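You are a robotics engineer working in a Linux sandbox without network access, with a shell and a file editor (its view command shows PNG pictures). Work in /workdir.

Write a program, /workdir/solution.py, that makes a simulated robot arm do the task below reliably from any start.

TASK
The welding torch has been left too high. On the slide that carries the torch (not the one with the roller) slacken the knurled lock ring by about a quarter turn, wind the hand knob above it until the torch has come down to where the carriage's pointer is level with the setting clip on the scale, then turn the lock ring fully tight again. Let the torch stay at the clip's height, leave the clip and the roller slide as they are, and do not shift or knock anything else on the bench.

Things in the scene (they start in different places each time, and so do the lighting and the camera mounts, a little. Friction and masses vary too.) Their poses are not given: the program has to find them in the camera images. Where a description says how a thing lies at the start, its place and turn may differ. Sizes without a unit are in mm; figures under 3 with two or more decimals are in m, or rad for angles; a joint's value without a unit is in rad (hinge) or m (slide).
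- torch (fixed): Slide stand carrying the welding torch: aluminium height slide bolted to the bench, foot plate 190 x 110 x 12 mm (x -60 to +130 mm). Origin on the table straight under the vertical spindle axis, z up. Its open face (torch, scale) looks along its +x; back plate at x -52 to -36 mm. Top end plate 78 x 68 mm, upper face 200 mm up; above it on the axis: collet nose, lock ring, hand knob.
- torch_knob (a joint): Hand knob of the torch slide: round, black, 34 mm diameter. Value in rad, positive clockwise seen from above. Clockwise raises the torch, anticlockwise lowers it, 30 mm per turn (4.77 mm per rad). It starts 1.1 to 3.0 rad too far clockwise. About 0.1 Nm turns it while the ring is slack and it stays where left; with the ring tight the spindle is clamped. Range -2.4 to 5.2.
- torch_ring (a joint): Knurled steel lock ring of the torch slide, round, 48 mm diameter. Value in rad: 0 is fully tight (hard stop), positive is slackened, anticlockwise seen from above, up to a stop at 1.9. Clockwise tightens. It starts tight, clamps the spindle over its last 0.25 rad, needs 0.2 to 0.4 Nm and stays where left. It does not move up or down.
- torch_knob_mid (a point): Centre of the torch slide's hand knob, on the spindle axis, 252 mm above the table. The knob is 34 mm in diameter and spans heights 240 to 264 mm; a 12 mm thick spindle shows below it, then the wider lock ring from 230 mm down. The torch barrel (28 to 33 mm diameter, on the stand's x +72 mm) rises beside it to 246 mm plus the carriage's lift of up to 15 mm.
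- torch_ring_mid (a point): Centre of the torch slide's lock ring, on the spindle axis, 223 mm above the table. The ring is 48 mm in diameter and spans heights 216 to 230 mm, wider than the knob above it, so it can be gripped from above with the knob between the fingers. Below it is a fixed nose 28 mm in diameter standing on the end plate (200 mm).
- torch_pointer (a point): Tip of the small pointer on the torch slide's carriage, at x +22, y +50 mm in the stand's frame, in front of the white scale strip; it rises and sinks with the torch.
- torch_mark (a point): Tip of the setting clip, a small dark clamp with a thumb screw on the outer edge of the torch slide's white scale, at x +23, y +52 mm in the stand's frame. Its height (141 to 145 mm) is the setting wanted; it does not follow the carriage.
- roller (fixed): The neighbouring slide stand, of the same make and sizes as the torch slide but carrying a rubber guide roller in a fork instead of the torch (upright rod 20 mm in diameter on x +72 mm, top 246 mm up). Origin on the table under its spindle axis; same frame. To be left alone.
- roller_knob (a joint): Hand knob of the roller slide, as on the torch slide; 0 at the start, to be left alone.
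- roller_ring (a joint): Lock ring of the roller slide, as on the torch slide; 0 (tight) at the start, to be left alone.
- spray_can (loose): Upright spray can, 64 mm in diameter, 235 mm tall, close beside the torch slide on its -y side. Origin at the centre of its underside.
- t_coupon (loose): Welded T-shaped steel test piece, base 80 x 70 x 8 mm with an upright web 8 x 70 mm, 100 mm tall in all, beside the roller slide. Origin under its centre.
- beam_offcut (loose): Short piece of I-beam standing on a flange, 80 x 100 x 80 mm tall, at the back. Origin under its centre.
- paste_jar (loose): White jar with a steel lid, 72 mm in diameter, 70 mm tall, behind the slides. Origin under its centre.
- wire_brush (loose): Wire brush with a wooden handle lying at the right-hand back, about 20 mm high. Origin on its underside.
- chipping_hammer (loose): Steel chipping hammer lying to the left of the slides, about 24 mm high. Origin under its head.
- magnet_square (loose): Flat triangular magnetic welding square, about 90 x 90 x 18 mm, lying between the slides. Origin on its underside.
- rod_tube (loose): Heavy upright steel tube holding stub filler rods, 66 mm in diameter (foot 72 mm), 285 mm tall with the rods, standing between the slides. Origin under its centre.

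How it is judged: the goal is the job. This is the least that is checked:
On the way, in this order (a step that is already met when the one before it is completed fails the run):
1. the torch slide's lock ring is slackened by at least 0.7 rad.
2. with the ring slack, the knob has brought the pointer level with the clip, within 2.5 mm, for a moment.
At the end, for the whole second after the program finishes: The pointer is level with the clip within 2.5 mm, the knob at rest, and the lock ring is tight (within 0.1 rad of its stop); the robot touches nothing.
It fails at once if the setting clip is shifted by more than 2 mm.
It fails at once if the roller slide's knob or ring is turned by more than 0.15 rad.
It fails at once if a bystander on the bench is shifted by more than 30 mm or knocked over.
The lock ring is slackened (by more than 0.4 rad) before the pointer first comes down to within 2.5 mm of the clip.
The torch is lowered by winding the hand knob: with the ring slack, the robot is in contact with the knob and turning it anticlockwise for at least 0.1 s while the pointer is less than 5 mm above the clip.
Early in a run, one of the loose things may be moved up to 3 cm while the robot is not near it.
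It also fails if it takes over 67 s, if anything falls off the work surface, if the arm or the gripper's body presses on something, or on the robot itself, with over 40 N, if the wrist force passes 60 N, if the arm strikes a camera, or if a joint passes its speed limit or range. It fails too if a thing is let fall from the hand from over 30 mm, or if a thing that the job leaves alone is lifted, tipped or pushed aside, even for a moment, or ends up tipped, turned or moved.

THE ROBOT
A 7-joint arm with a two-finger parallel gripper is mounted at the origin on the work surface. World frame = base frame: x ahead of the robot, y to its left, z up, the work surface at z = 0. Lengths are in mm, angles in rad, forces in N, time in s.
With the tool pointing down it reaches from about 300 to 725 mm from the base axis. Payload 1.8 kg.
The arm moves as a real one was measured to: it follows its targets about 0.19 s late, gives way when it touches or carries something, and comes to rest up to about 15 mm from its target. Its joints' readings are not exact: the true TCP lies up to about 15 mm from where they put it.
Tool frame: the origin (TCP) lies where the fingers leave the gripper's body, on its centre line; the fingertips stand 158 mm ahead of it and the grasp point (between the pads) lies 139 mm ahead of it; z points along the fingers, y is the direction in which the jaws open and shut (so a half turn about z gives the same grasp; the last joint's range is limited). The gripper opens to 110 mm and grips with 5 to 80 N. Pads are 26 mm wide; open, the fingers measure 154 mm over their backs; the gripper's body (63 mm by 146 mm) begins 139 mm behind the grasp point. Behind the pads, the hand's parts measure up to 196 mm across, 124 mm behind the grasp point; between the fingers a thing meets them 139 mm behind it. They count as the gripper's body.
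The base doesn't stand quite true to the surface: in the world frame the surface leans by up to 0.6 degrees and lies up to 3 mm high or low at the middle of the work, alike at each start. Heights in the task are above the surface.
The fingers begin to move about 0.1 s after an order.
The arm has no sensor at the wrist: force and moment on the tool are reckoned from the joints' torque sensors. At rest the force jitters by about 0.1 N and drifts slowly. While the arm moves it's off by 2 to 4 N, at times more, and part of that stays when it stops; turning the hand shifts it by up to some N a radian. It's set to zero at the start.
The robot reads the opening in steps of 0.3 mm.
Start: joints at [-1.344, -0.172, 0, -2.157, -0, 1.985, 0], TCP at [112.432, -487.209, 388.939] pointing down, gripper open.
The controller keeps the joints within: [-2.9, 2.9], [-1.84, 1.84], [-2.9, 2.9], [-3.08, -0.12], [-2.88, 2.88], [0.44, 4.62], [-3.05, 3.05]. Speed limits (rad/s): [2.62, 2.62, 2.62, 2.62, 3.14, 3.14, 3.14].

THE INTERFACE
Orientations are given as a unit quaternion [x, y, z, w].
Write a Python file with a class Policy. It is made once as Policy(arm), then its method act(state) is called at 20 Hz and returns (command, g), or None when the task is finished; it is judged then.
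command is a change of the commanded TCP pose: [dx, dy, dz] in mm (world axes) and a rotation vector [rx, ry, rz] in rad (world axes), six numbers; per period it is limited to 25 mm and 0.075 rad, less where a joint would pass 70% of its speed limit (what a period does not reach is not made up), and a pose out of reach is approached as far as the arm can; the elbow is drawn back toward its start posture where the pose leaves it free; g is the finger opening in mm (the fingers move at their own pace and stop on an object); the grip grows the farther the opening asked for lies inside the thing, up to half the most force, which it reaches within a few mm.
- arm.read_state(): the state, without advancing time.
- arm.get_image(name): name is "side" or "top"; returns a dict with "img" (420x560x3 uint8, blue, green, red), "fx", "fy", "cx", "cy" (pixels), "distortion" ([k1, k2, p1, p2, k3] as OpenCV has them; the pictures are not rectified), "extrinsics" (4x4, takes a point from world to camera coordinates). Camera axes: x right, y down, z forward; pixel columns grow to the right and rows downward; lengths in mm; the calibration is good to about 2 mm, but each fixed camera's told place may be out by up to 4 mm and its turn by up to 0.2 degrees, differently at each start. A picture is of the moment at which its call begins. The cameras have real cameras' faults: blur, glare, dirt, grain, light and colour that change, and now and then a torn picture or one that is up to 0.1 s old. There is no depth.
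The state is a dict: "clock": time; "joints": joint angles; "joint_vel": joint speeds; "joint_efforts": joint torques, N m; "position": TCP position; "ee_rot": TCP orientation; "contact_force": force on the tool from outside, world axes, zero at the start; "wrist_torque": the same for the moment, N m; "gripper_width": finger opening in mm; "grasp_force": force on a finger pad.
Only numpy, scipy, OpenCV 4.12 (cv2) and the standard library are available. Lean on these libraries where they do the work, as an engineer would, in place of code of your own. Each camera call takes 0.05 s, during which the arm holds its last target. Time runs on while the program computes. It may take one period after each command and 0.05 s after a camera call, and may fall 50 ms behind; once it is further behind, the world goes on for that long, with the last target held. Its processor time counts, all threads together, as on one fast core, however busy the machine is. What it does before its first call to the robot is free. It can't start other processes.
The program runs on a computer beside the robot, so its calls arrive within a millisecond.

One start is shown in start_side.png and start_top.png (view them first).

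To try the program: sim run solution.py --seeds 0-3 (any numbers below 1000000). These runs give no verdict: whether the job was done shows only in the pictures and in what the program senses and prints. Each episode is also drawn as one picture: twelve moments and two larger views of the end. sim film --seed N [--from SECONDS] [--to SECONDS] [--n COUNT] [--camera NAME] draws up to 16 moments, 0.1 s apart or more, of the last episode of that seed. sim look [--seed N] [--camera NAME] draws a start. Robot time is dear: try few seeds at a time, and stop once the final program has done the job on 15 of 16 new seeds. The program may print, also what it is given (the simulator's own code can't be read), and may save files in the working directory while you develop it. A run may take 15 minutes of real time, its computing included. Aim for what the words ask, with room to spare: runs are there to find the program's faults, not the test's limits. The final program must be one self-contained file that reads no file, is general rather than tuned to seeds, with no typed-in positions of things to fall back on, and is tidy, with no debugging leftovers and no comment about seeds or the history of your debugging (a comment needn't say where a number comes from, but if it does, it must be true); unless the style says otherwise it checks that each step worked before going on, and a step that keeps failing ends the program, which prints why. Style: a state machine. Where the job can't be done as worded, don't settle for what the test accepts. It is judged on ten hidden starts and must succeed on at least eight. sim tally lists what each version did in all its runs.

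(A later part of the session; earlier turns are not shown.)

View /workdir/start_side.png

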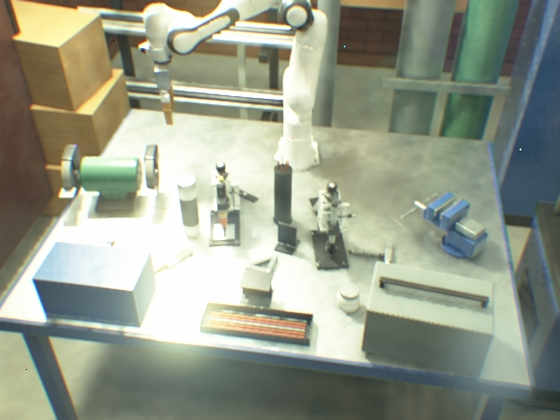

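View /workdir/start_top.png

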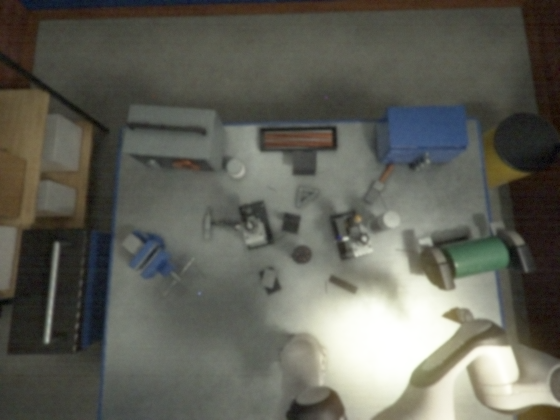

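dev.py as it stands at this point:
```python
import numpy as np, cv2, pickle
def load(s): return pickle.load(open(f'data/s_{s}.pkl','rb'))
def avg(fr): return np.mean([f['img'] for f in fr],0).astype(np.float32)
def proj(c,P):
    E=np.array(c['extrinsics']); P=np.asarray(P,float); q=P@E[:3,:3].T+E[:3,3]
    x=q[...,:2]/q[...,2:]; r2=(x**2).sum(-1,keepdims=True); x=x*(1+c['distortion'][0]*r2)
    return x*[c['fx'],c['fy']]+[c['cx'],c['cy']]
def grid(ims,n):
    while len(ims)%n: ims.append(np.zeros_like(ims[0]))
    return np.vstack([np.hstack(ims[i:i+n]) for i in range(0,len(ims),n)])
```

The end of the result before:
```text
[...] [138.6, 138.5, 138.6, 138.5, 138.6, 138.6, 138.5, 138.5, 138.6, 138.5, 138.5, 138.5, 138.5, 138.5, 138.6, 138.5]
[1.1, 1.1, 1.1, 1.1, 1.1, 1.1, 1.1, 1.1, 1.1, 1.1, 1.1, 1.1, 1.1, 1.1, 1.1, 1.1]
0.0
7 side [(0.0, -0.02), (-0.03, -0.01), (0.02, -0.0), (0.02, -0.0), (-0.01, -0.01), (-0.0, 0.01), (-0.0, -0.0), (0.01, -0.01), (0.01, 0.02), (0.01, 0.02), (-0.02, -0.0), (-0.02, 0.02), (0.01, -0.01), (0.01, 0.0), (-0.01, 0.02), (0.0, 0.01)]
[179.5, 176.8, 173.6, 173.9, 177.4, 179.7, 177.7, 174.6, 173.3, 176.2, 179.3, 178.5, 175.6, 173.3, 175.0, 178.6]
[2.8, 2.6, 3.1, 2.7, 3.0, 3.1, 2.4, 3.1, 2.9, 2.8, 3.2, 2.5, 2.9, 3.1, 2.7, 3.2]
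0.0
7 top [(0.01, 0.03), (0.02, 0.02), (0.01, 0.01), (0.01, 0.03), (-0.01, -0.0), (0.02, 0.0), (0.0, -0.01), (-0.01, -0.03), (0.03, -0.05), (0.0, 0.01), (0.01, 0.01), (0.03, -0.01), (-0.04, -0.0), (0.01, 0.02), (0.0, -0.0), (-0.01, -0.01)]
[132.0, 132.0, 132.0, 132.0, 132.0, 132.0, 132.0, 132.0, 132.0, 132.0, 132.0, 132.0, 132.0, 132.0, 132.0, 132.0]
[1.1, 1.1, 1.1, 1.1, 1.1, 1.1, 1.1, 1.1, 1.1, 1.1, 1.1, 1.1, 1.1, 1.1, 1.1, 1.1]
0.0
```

```bash
cd /workdir; cat >> dev.py <<'E'
def ray(c,uv):
    E=np.array(c['extrinsics']);K=np.array([[c['fx'],0,c['cx']],[0,c['fy'],c['cy']],[0,0,1]])
    n=cv2.undistortPoints(np.array(uv,float).reshape(1,1,2),K,np.array(c['distortion'])).ravel()
    return -E[:3,:3].T@E[:3,3], E[:3,:3].T@np.r_[n,1]
def onz(c,uv,z):
    o,d=ray(c,uv); return o+d*(z-o[2])/d[2]
def save(n,a): cv2.imwrite(n,np.clip(a,0,255).astype(np.uint8))
CAP={0:(730,165),1:(170,255),2:(725,208),3:(713,162),4:(582,280),5:(125,155),6:(132,72),7:(577,182),8:(805,240),9:(502,175),10:(278,98),11:(513,197)}
CAP={k:(170+v[0]/4-.375,150+v[1]/4-.375) for k,v in CAP.items()}
E
python3 -c "
from dev import *
ims=[]
for s in (0,2,3,7,9,5):
    d=load(s); a=avg(d['side']); u,v=map(int,CAP[s]); print(s,onz(d['side'][0],CAP[s],250))
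    c=a[v-26:v+78,u-28:u+34]; c=c/np.percentile(c,98,axis=(0,1)); c=np.clip(c,0,2)**.8*245
    c=cv2.resize(c.astype(np.float32),None,fx=10,fy=10,interpolation=cv2.INTER_LANCZOS4)
    c=c+1.0*(c-cv2.GaussianBlur(c,(0,0),9))
    ims.append(c)
save('a.png',grid(ims[:3],3));save('b.png',grid(ims[3:],3))
f=cv2.imread('pics/part_0_3.png')[170:275,210:395]; save('c.png',cv2.resize(f,None,fx=10,fy=10,interpolation=cv2.INTER_LANCZOS4))
"
```

View /workdir/a.png

View /workdir/b.png

View /workdir/c.png

```text
0 [485.22772329 245.6791936  250.        ]
2 [517.80660767 264.07059552 250.        ]
3 [488.07070304 261.98703427 250.        ]
7 [535.68722219 140.17846391 250.        ]
9 [530.94970687  87.94972781 250.        ]
5 [ 497.50346446 -235.71630931  250.        ]
```

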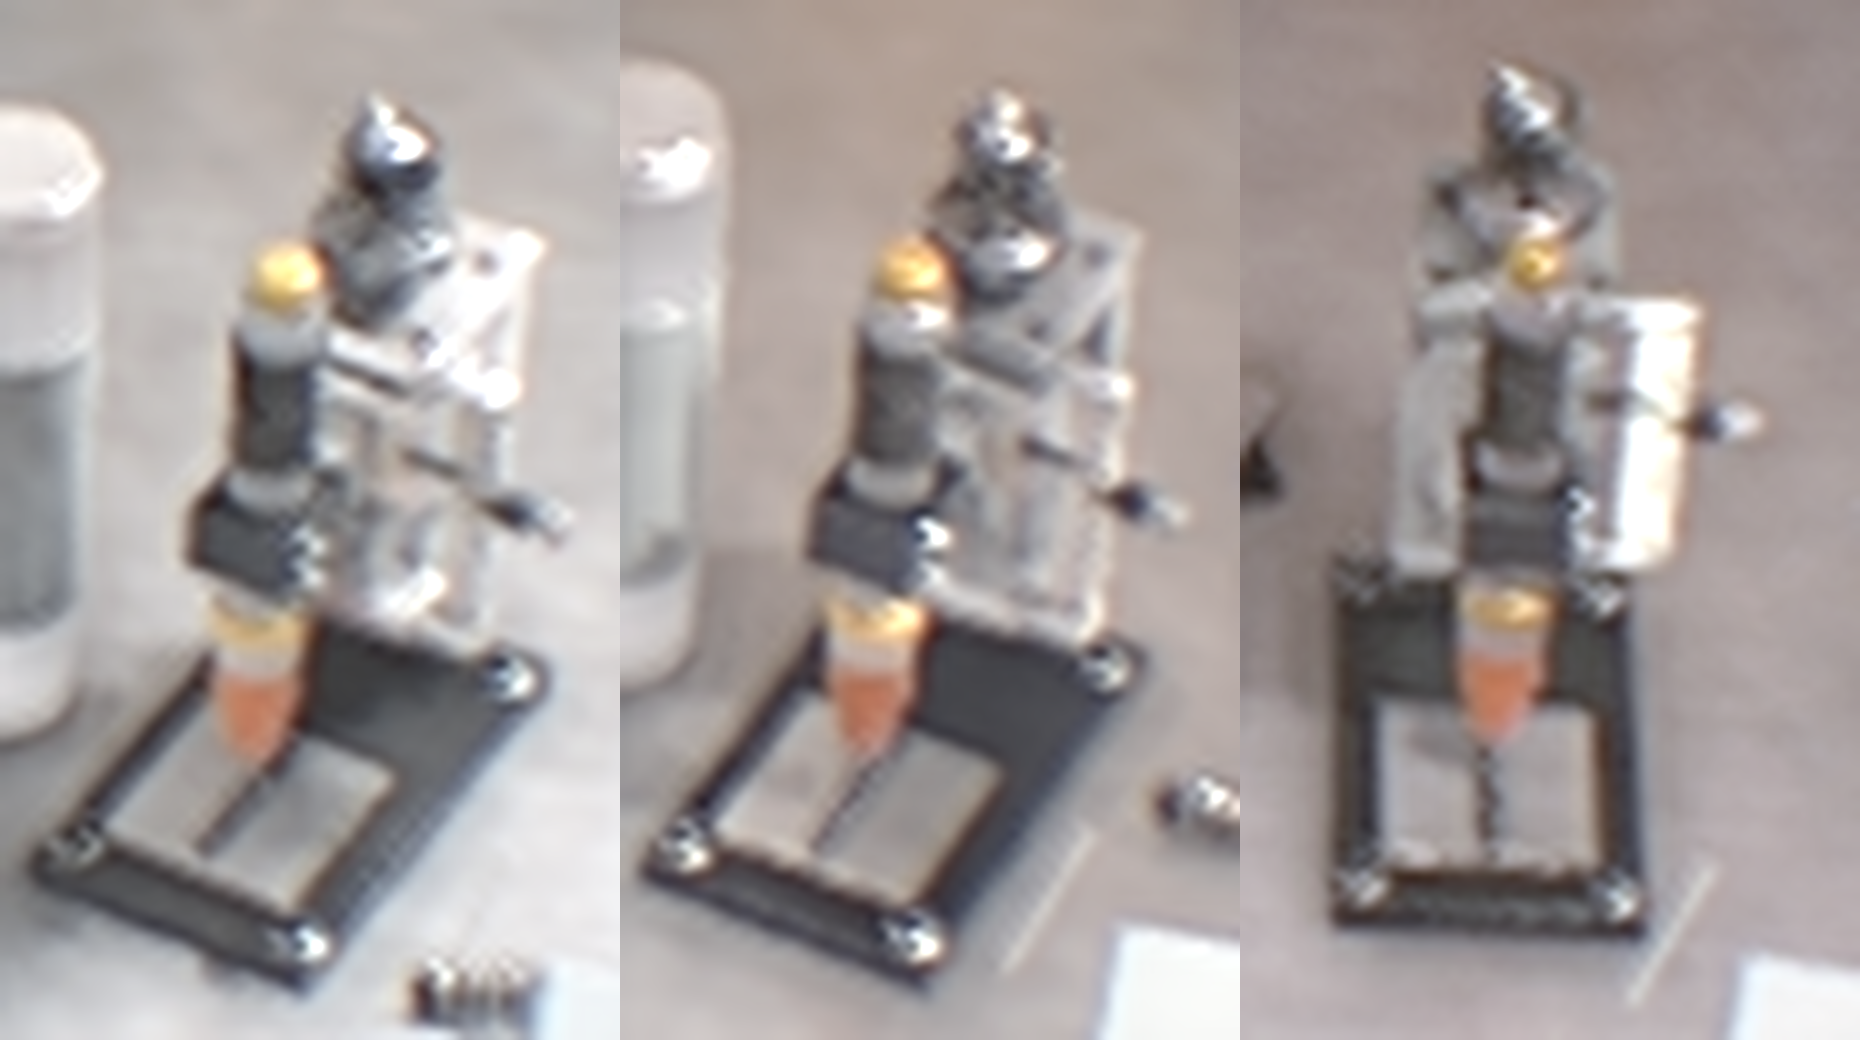

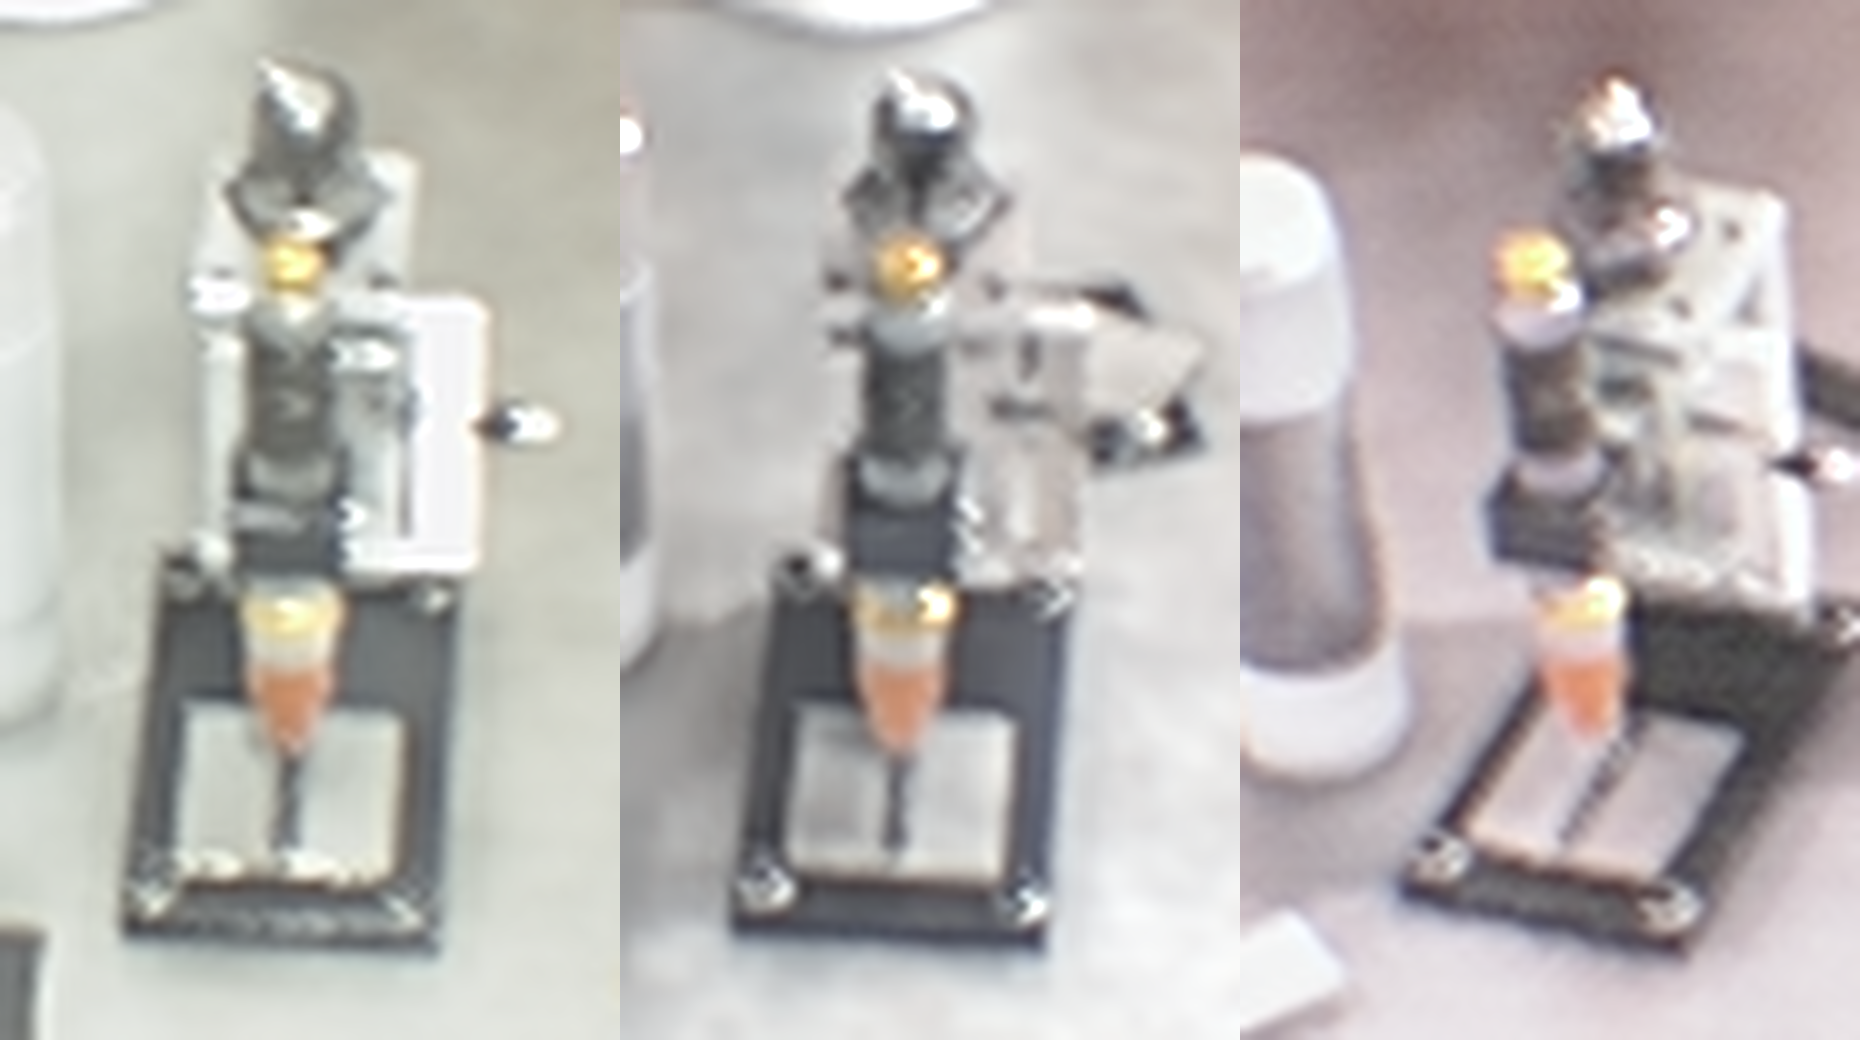

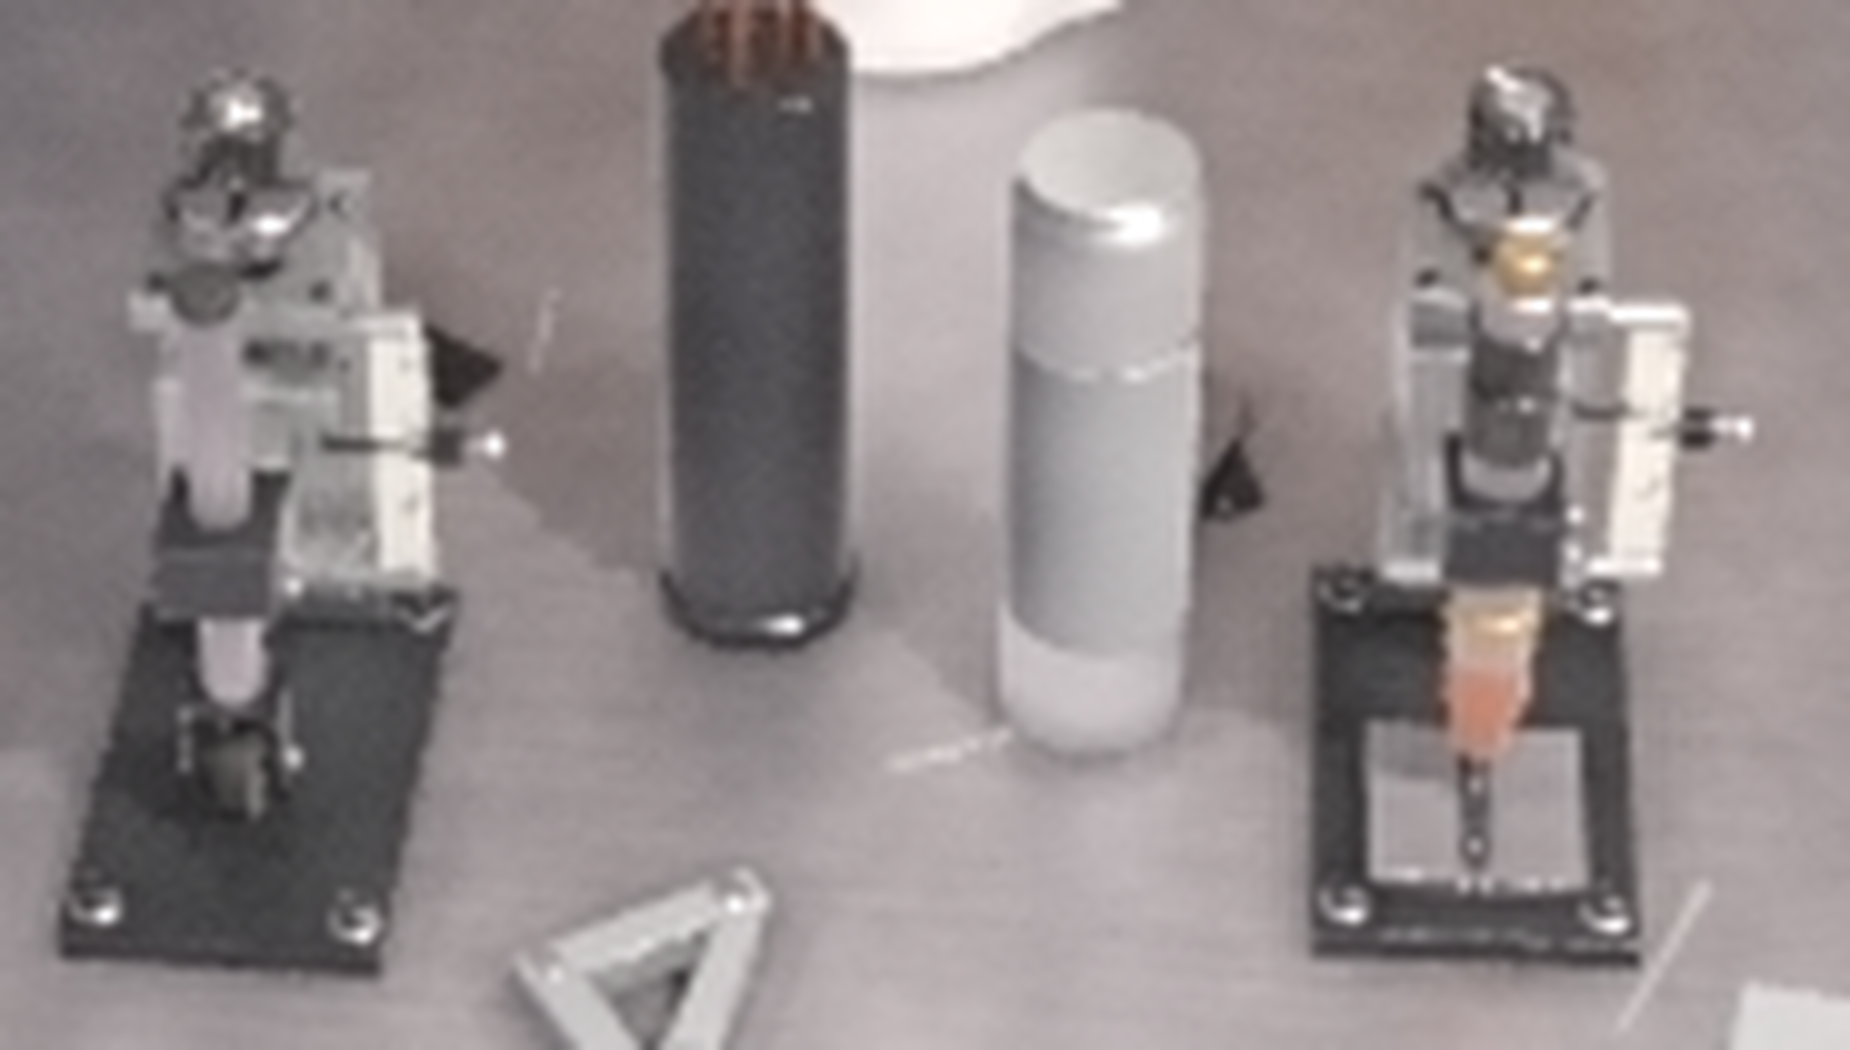

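```bash
cd /workdir; cat > vis.py <<'E'
import numpy as np, cv2
from scipy import ndimage
from dev import *
def rotz(a):
    c,s=np.cos(a),np.sin(a); return np.array([[c,-s,0],[s,c,0],[0,0,1.]])
def sample(im,uv): return ndimage.map_coordinates(im,[uv[...,1],uv[...,0]],order=1,mode='nearest')
def warmth(img):
    g=cv2.GaussianBlur(img,(0,0),1.0)
    w=np.log((g[...,2]+15)/(g[...,0]+15))
    q=np.clip(128+100*w,0,255).astype(np.uint8)
    return np.clip(w-(cv2.medianBlur(q,21).astype(np.float32)-127.5)/100,0,None)
def torch_cands(cs,ims,ct,imt):
    X,Y=np.meshgrid(np.arange(300,800,4.),np.arange(-450,450,4.),indexing='ij')
    k=np.ones((3,3),np.uint8)
    ws,wt=cv2.dilate(warmth(ims),k),cv2.dilate(warmth(imt),k)
    at=lambda w,c,z: sample(w,proj(c,np.stack([X,Y,np.full_like(X,z)],-1)))
    sc=(at(ws,cs,250)*at(ws,cs,60)*at(wt,ct,250))**(1/3)
    sc=cv2.GaussianBlur(sc,(0,0),1)
    pk=np.argwhere((sc==ndimage.maximum_filter(sc,15))&(sc>0))
    pk=sorted(pk.tolist(),key=lambda p:-sc[tuple(p)])[:3]
    return [(X[tuple(p)],Y[tuple(p)],sc[tuple(p)]) for p in pk]
def yaw_search(cs,ims,tx,ty):
    g=np.log(cv2.GaussianBlur(ims[...,1],(0,0),.8)+10)
    t=np.linspace(0,1,14)[:,None]
    segs=[((130,-50,0),(130,50,0),(1,0,0)),((-40,55,6),(130,55,6),(0,1,0)),((-40,-55,6),(130,-55,6),(0,-1,0))]
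    P=np.vstack([np.array(a)*(1-t)+np.array(b)*t for a,b,n in segs])-[72,0,0]; N=np.repeat([n for *_,n in segs],14,0)
    best=(-9,)
    D=np.stack(np.meshgrid(np.arange(-21,22,3.),np.arange(-12,13,3.),[0],indexing='ij'),-1).reshape(-1,1,3)+[tx,ty,0]
    for yaw in np.arange(-1,1,.03):
        R=rotz(yaw)
        o=sample(g,proj(cs,(P+5*N)@R.T+D));i=sample(g,proj(cs,(P-5*N)@R.T+D))
        sc=np.tanh((o-i)/.4).mean(1); k=sc.argmax()
        if sc[k]>best[0]: best=(sc[k],np.r_[(D[k,0]-R@[72,0,0])[:2],yaw])
    return best
if __name__=='__main__':
  poses={}
  for s in range(12):
    d=load(s); a=avg(d['side']); t=avg(d['top']);cs,ct=d['side'][0],d['top'][0]
    c=torch_cands(cs,a,ct,t); y=[yaw_search(cs,a,*k[:2]) for k in c]
    print(s,np.round(onz(cs,CAP[s],250)),np.round(c,2).tolist(),[round(k[0],2) for k in y],np.round(y[0][1],2)); poses[s]=y[0][1]
  pickle.dump(poses,open('poses0.pkl','wb'))
E
python3 vis.py
cat > rect.py <<'E'
from vis import *
import sys
poses=pickle.load(open('poses0.pkl','rb'))
def rect(s,xp,k=4,yr=(-70,110),zr=(-60,330)):
    d=load(s);a=avg(d['side']);p=poses[s]
    Z,Y=np.meshgrid(np.arange(zr[1],zr[0],-1/k),np.arange(yr[0],yr[1],1/k),indexing='ij')
    uv=proj(d['side'][0],np.stack([np.full_like(Y,xp),Y,Z],-1)@rotz(p[2]).T+[p[0],p[1],0]).astype(np.float32)
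    c=cv2.remap(a,uv[...,0],uv[...,1],cv2.INTER_LANCZOS4); c=np.clip(c/np.percentile(c,98,axis=(0,1)),0,2)**.8*245
    c=np.ascontiguousarray(np.clip(c,0,255).astype(np.uint8))
    for z in range(-40,zr[1],20):
        v=int((zr[1]-z)*k); cv2.putText(c,str(z),(0,v),0,.45,(0,0,255)); 
        for y in range(-60,yr[1],20): cv2.circle(c,(int((y-yr[0])*k),v),1 if y else 2,(0,0,255),-1)
    return c
save('a.png',grid([rect(s,22,3.4) for s in (3,7,0)],3))
save('b.png',grid([rect(s,72,3.4) for s in (3,7,0)],3))
E
python3 rect.py
```

View /workdir/a.png

View /workdir/b.png

```text
0 [485. 246. 250.] [[496.0, 246.0, 0.39], [688.0, 434.0, 0.08], [688.0, 366.0, 0.08]] [np.float32(0.73), np.float32(0.19), np.float32(0.13)] [424.55 276.01  -0.43]
1 [ 633. -181.  250.] [[632.0, -178.0, 0.48], [568.0, -406.0, 0.09], [792.0, -34.0, 0.09]] [np.float32(0.69), np.float32(0.15), np.float32(0.7)] [ 5.6712e+02 -1.5699e+02 -3.4000e-01]
2 [518. 264. 250.] [[516.0, 262.0, 0.42], [768.0, -58.0, 0.1], [692.0, 370.0, 0.09]] [np.float32(0.71), np.float32(0.53), np.float32(0.12)] [ 4.5412e+02  2.8901e+02 -3.4000e-01]
3 [488. 262. 250.] [[484.0, 262.0, 0.39], [724.0, -326.0, 0.07], [776.0, 114.0, 0.06]] [np.float32(0.8), np.float32(0.12), np.float32(0.41)] [4.1523e+02 2.5925e+02 8.0000e-02]
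4 [674. 145. 250.] [[680.0, 146.0, 0.29], [512.0, -402.0, 0.2], [796.0, -38.0, 0.15]] [np.float32(0.75), np.float32(0.32), np.float32(0.59)] [ 6.1587e+02  1.7504e+02 -3.7000e-01]
5 [ 498. -236.  250.] [[496.0, -238.0, 0.39], [688.0, 430.0, 0.09], [796.0, 42.0, 0.06]] [np.float32(0.65), np.float32(0.12), np.float32(0.64)] [ 4.3092e+02 -2.2353e+02 -1.6000e-01]
6 [ 449. -230.  250.] [[452.0, -230.0, 0.46], [328.0, -6.0, 0.1], [692.0, 434.0, 0.09]] [np.float32(0.94), np.float32(0.32), np.float32(0.16)] [ 3.8842e+02 -2.4551e+02  2.6000e-01]
7 [536. 140. 250.] [[536.0, 138.0, 0.39], [644.0, -350.0, 0.06], [704.0, 370.0, 0.06]] [np.float32(0.79), np.float32(0.07), np.float32(0.07)] [4.6401e+02 1.3956e+02 2.0000e-02]
8 [573. 323. 250.] [[580.0, 326.0, 0.43], [696.0, 366.0, 0.14], [776.0, -38.0, 0.08]] [np.float32(0.61), np.float32(0.11), np.float32(0.35)] [ 5.0806e+02  3.2888e+02 -4.0000e-02]
9 [531.  88. 250.] [[536.0, 90.0, 0.42], [672.0, -322.0, 0.09], [716.0, 422.0, 0.08]] [np.float32(0.81), np.float32(0.13), np.float32(0.09)] [4.5809e+02 8.6400e+01 5.0000e-02]
10 [ 496. -146.  250.] [[496.0, -146.0, 0.44], [724.0, 446.0, 0.08], [680.0, 390.0, 0.07]] [np.float32(0.59), np.float32(0.1), np.float32(0.24)] [ 4.2770e+02 -1.5305e+02  1.4000e-01]
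11 [552.  62. 250.] [[552.0, 62.0, 0.28], [688.0, 370.0, 0.08], [688.0, 438.0, 0.07]] [np.float32(0.71), np.float32(0.1), np.float32(0.23)] [ 4.8655e+02  9.5010e+01 -4.3000e-01]
```

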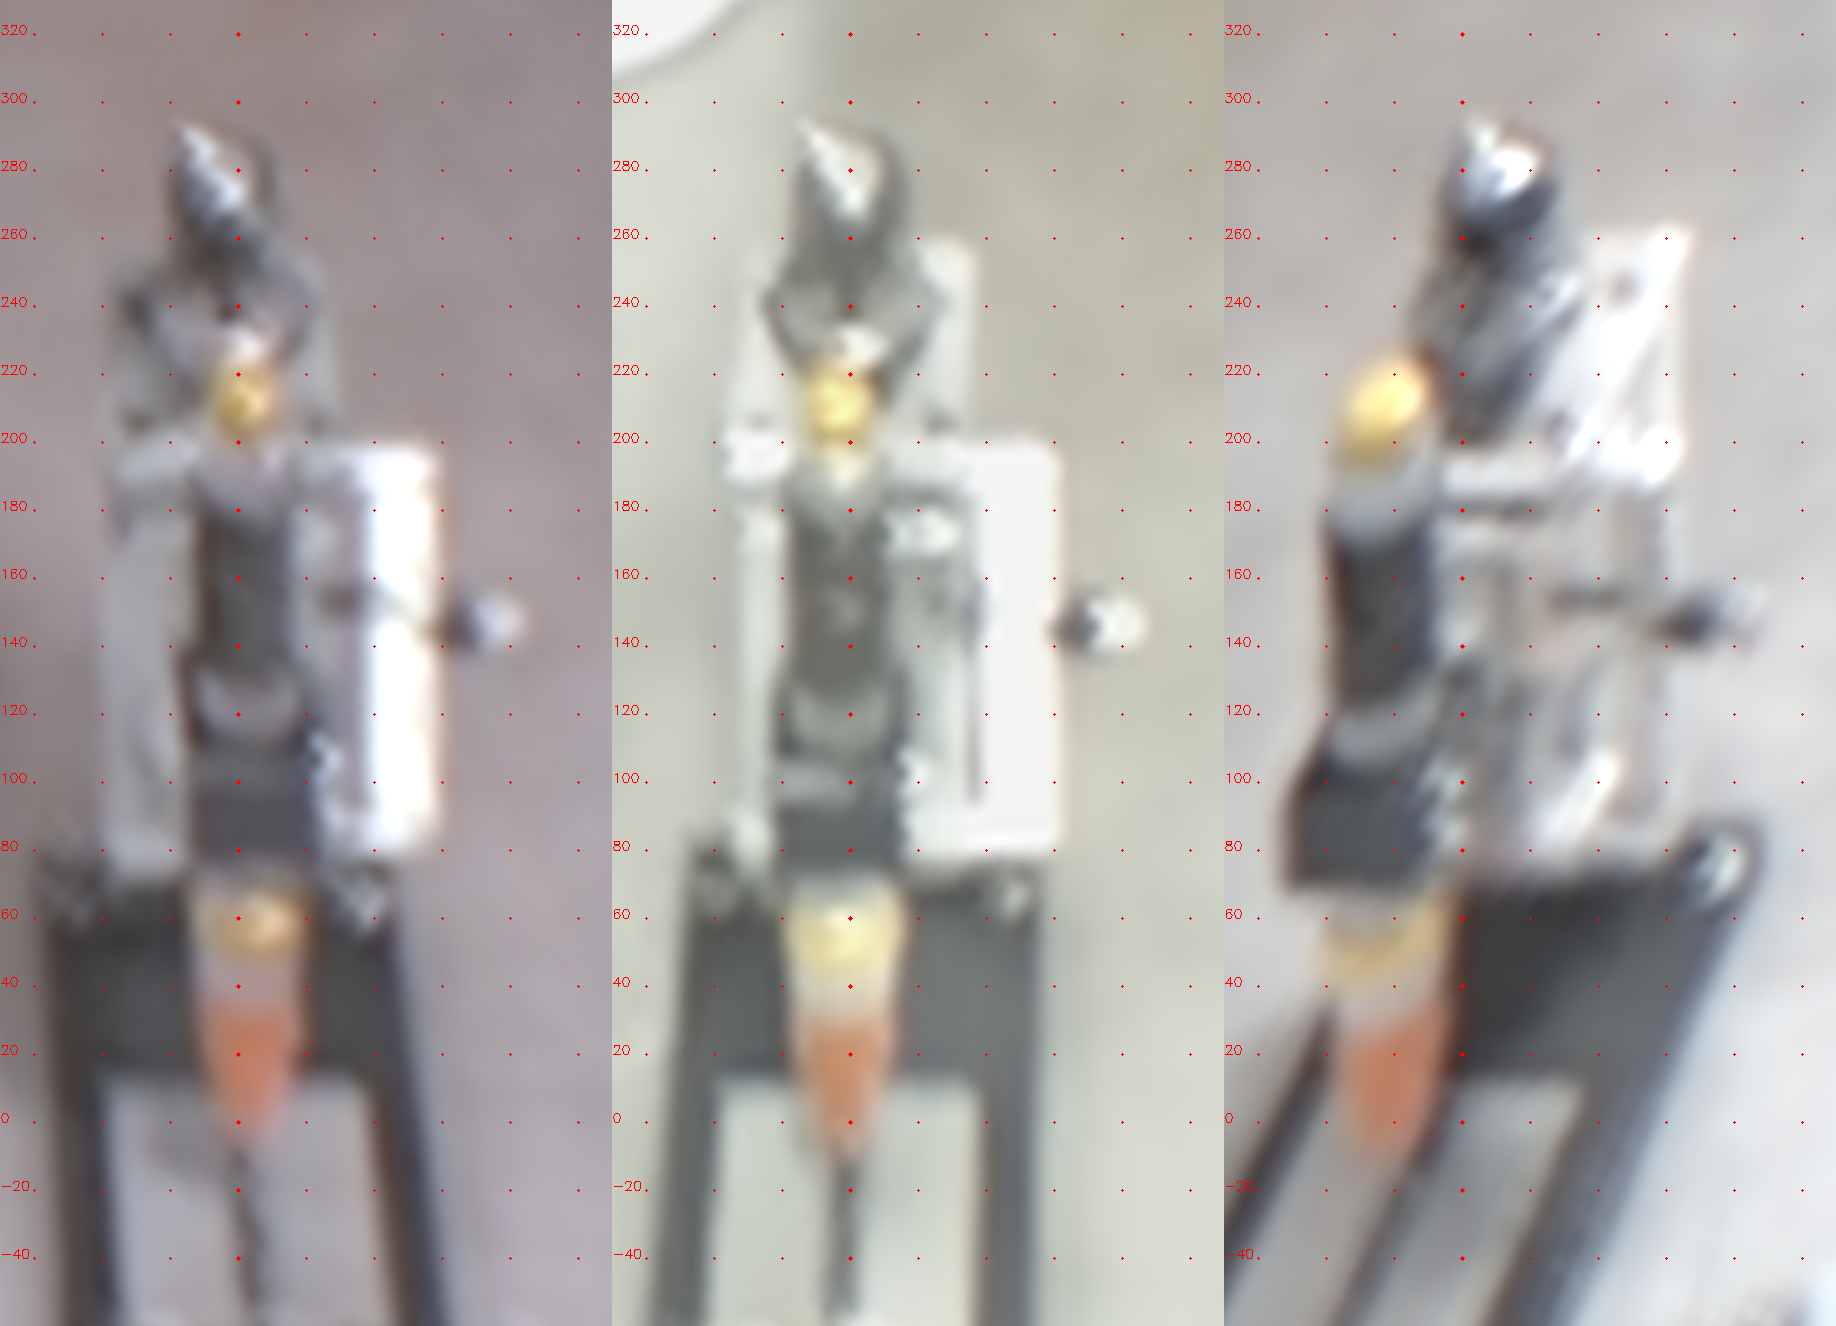

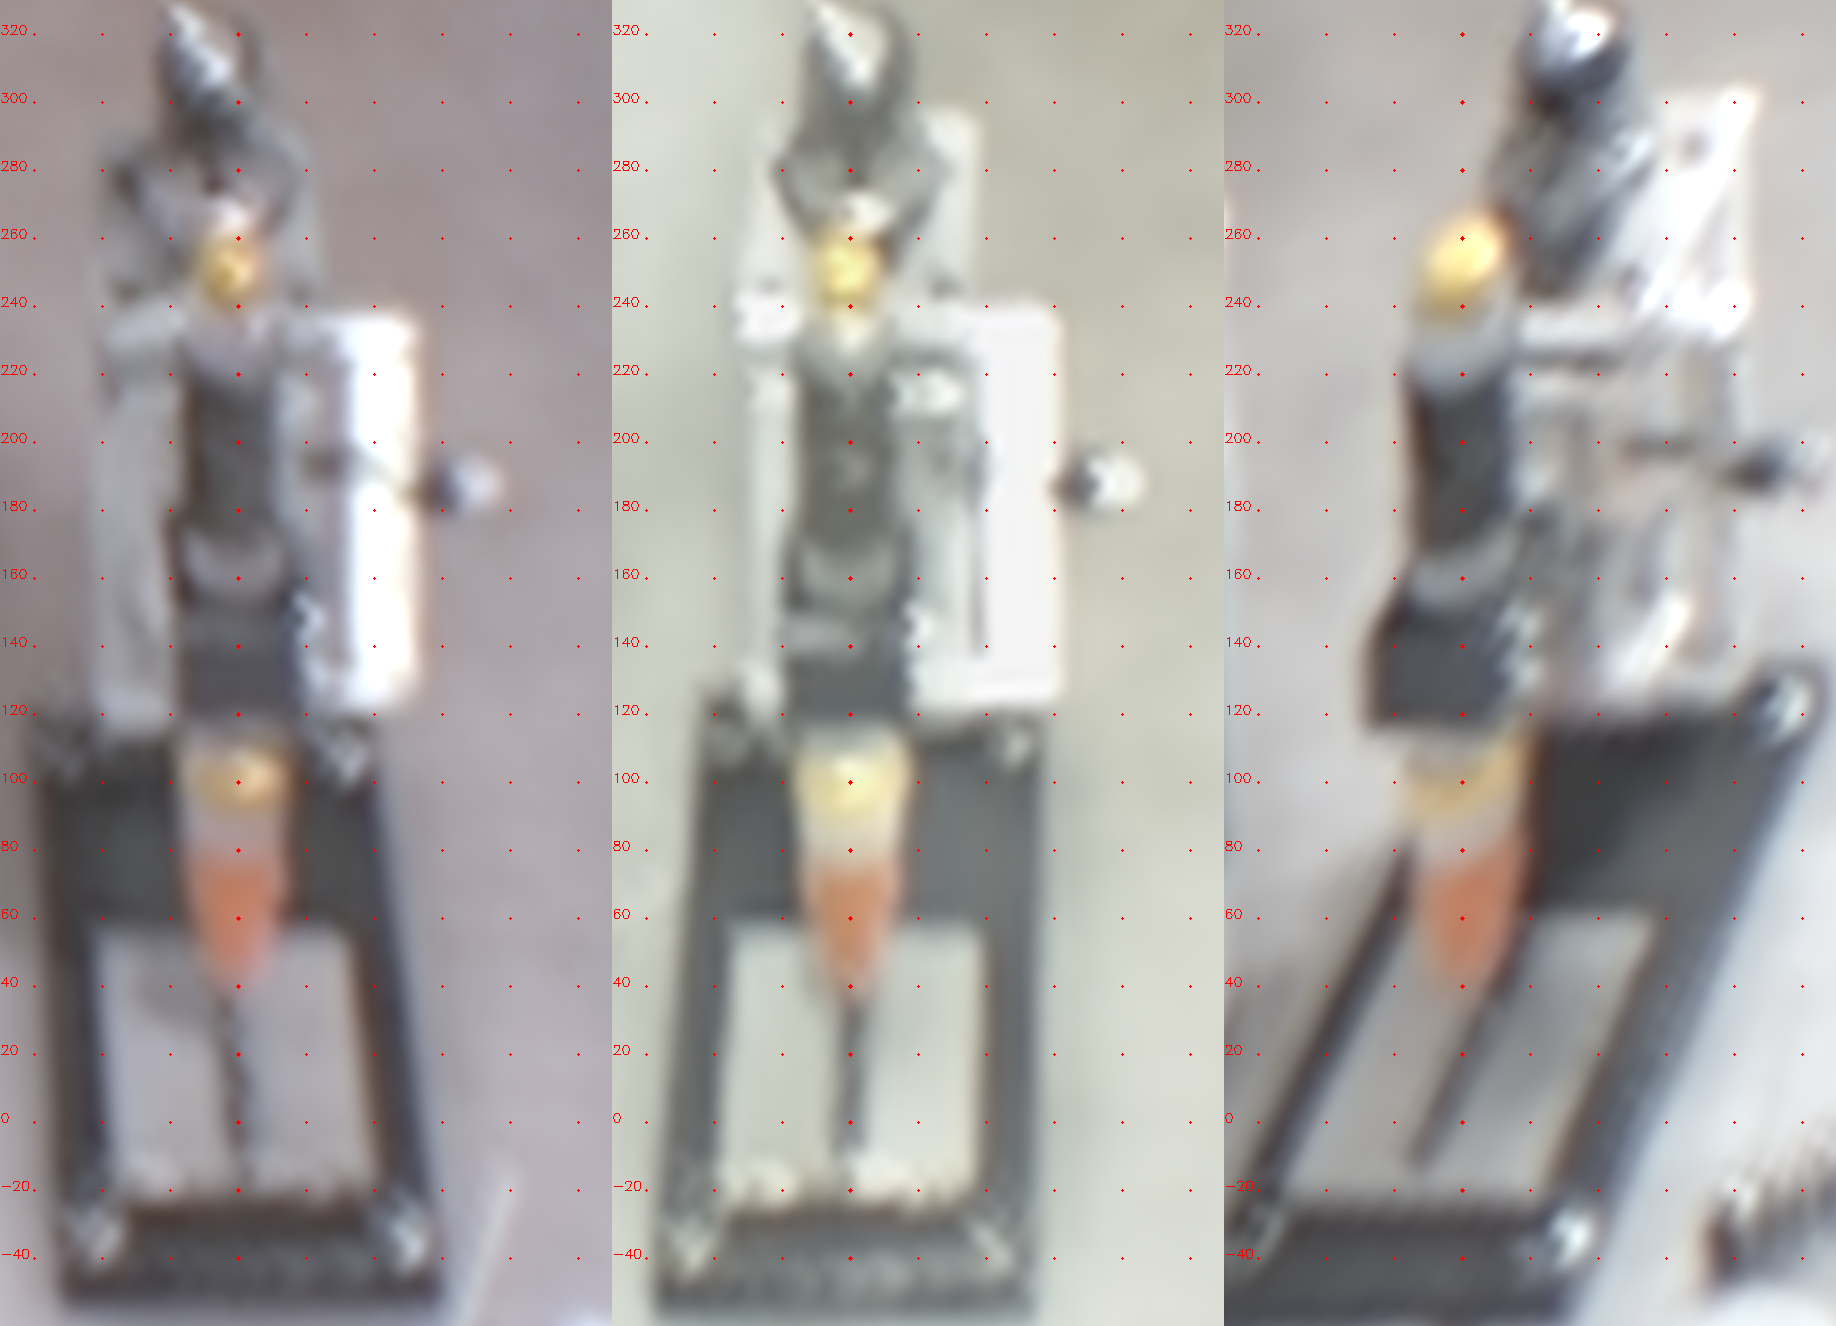

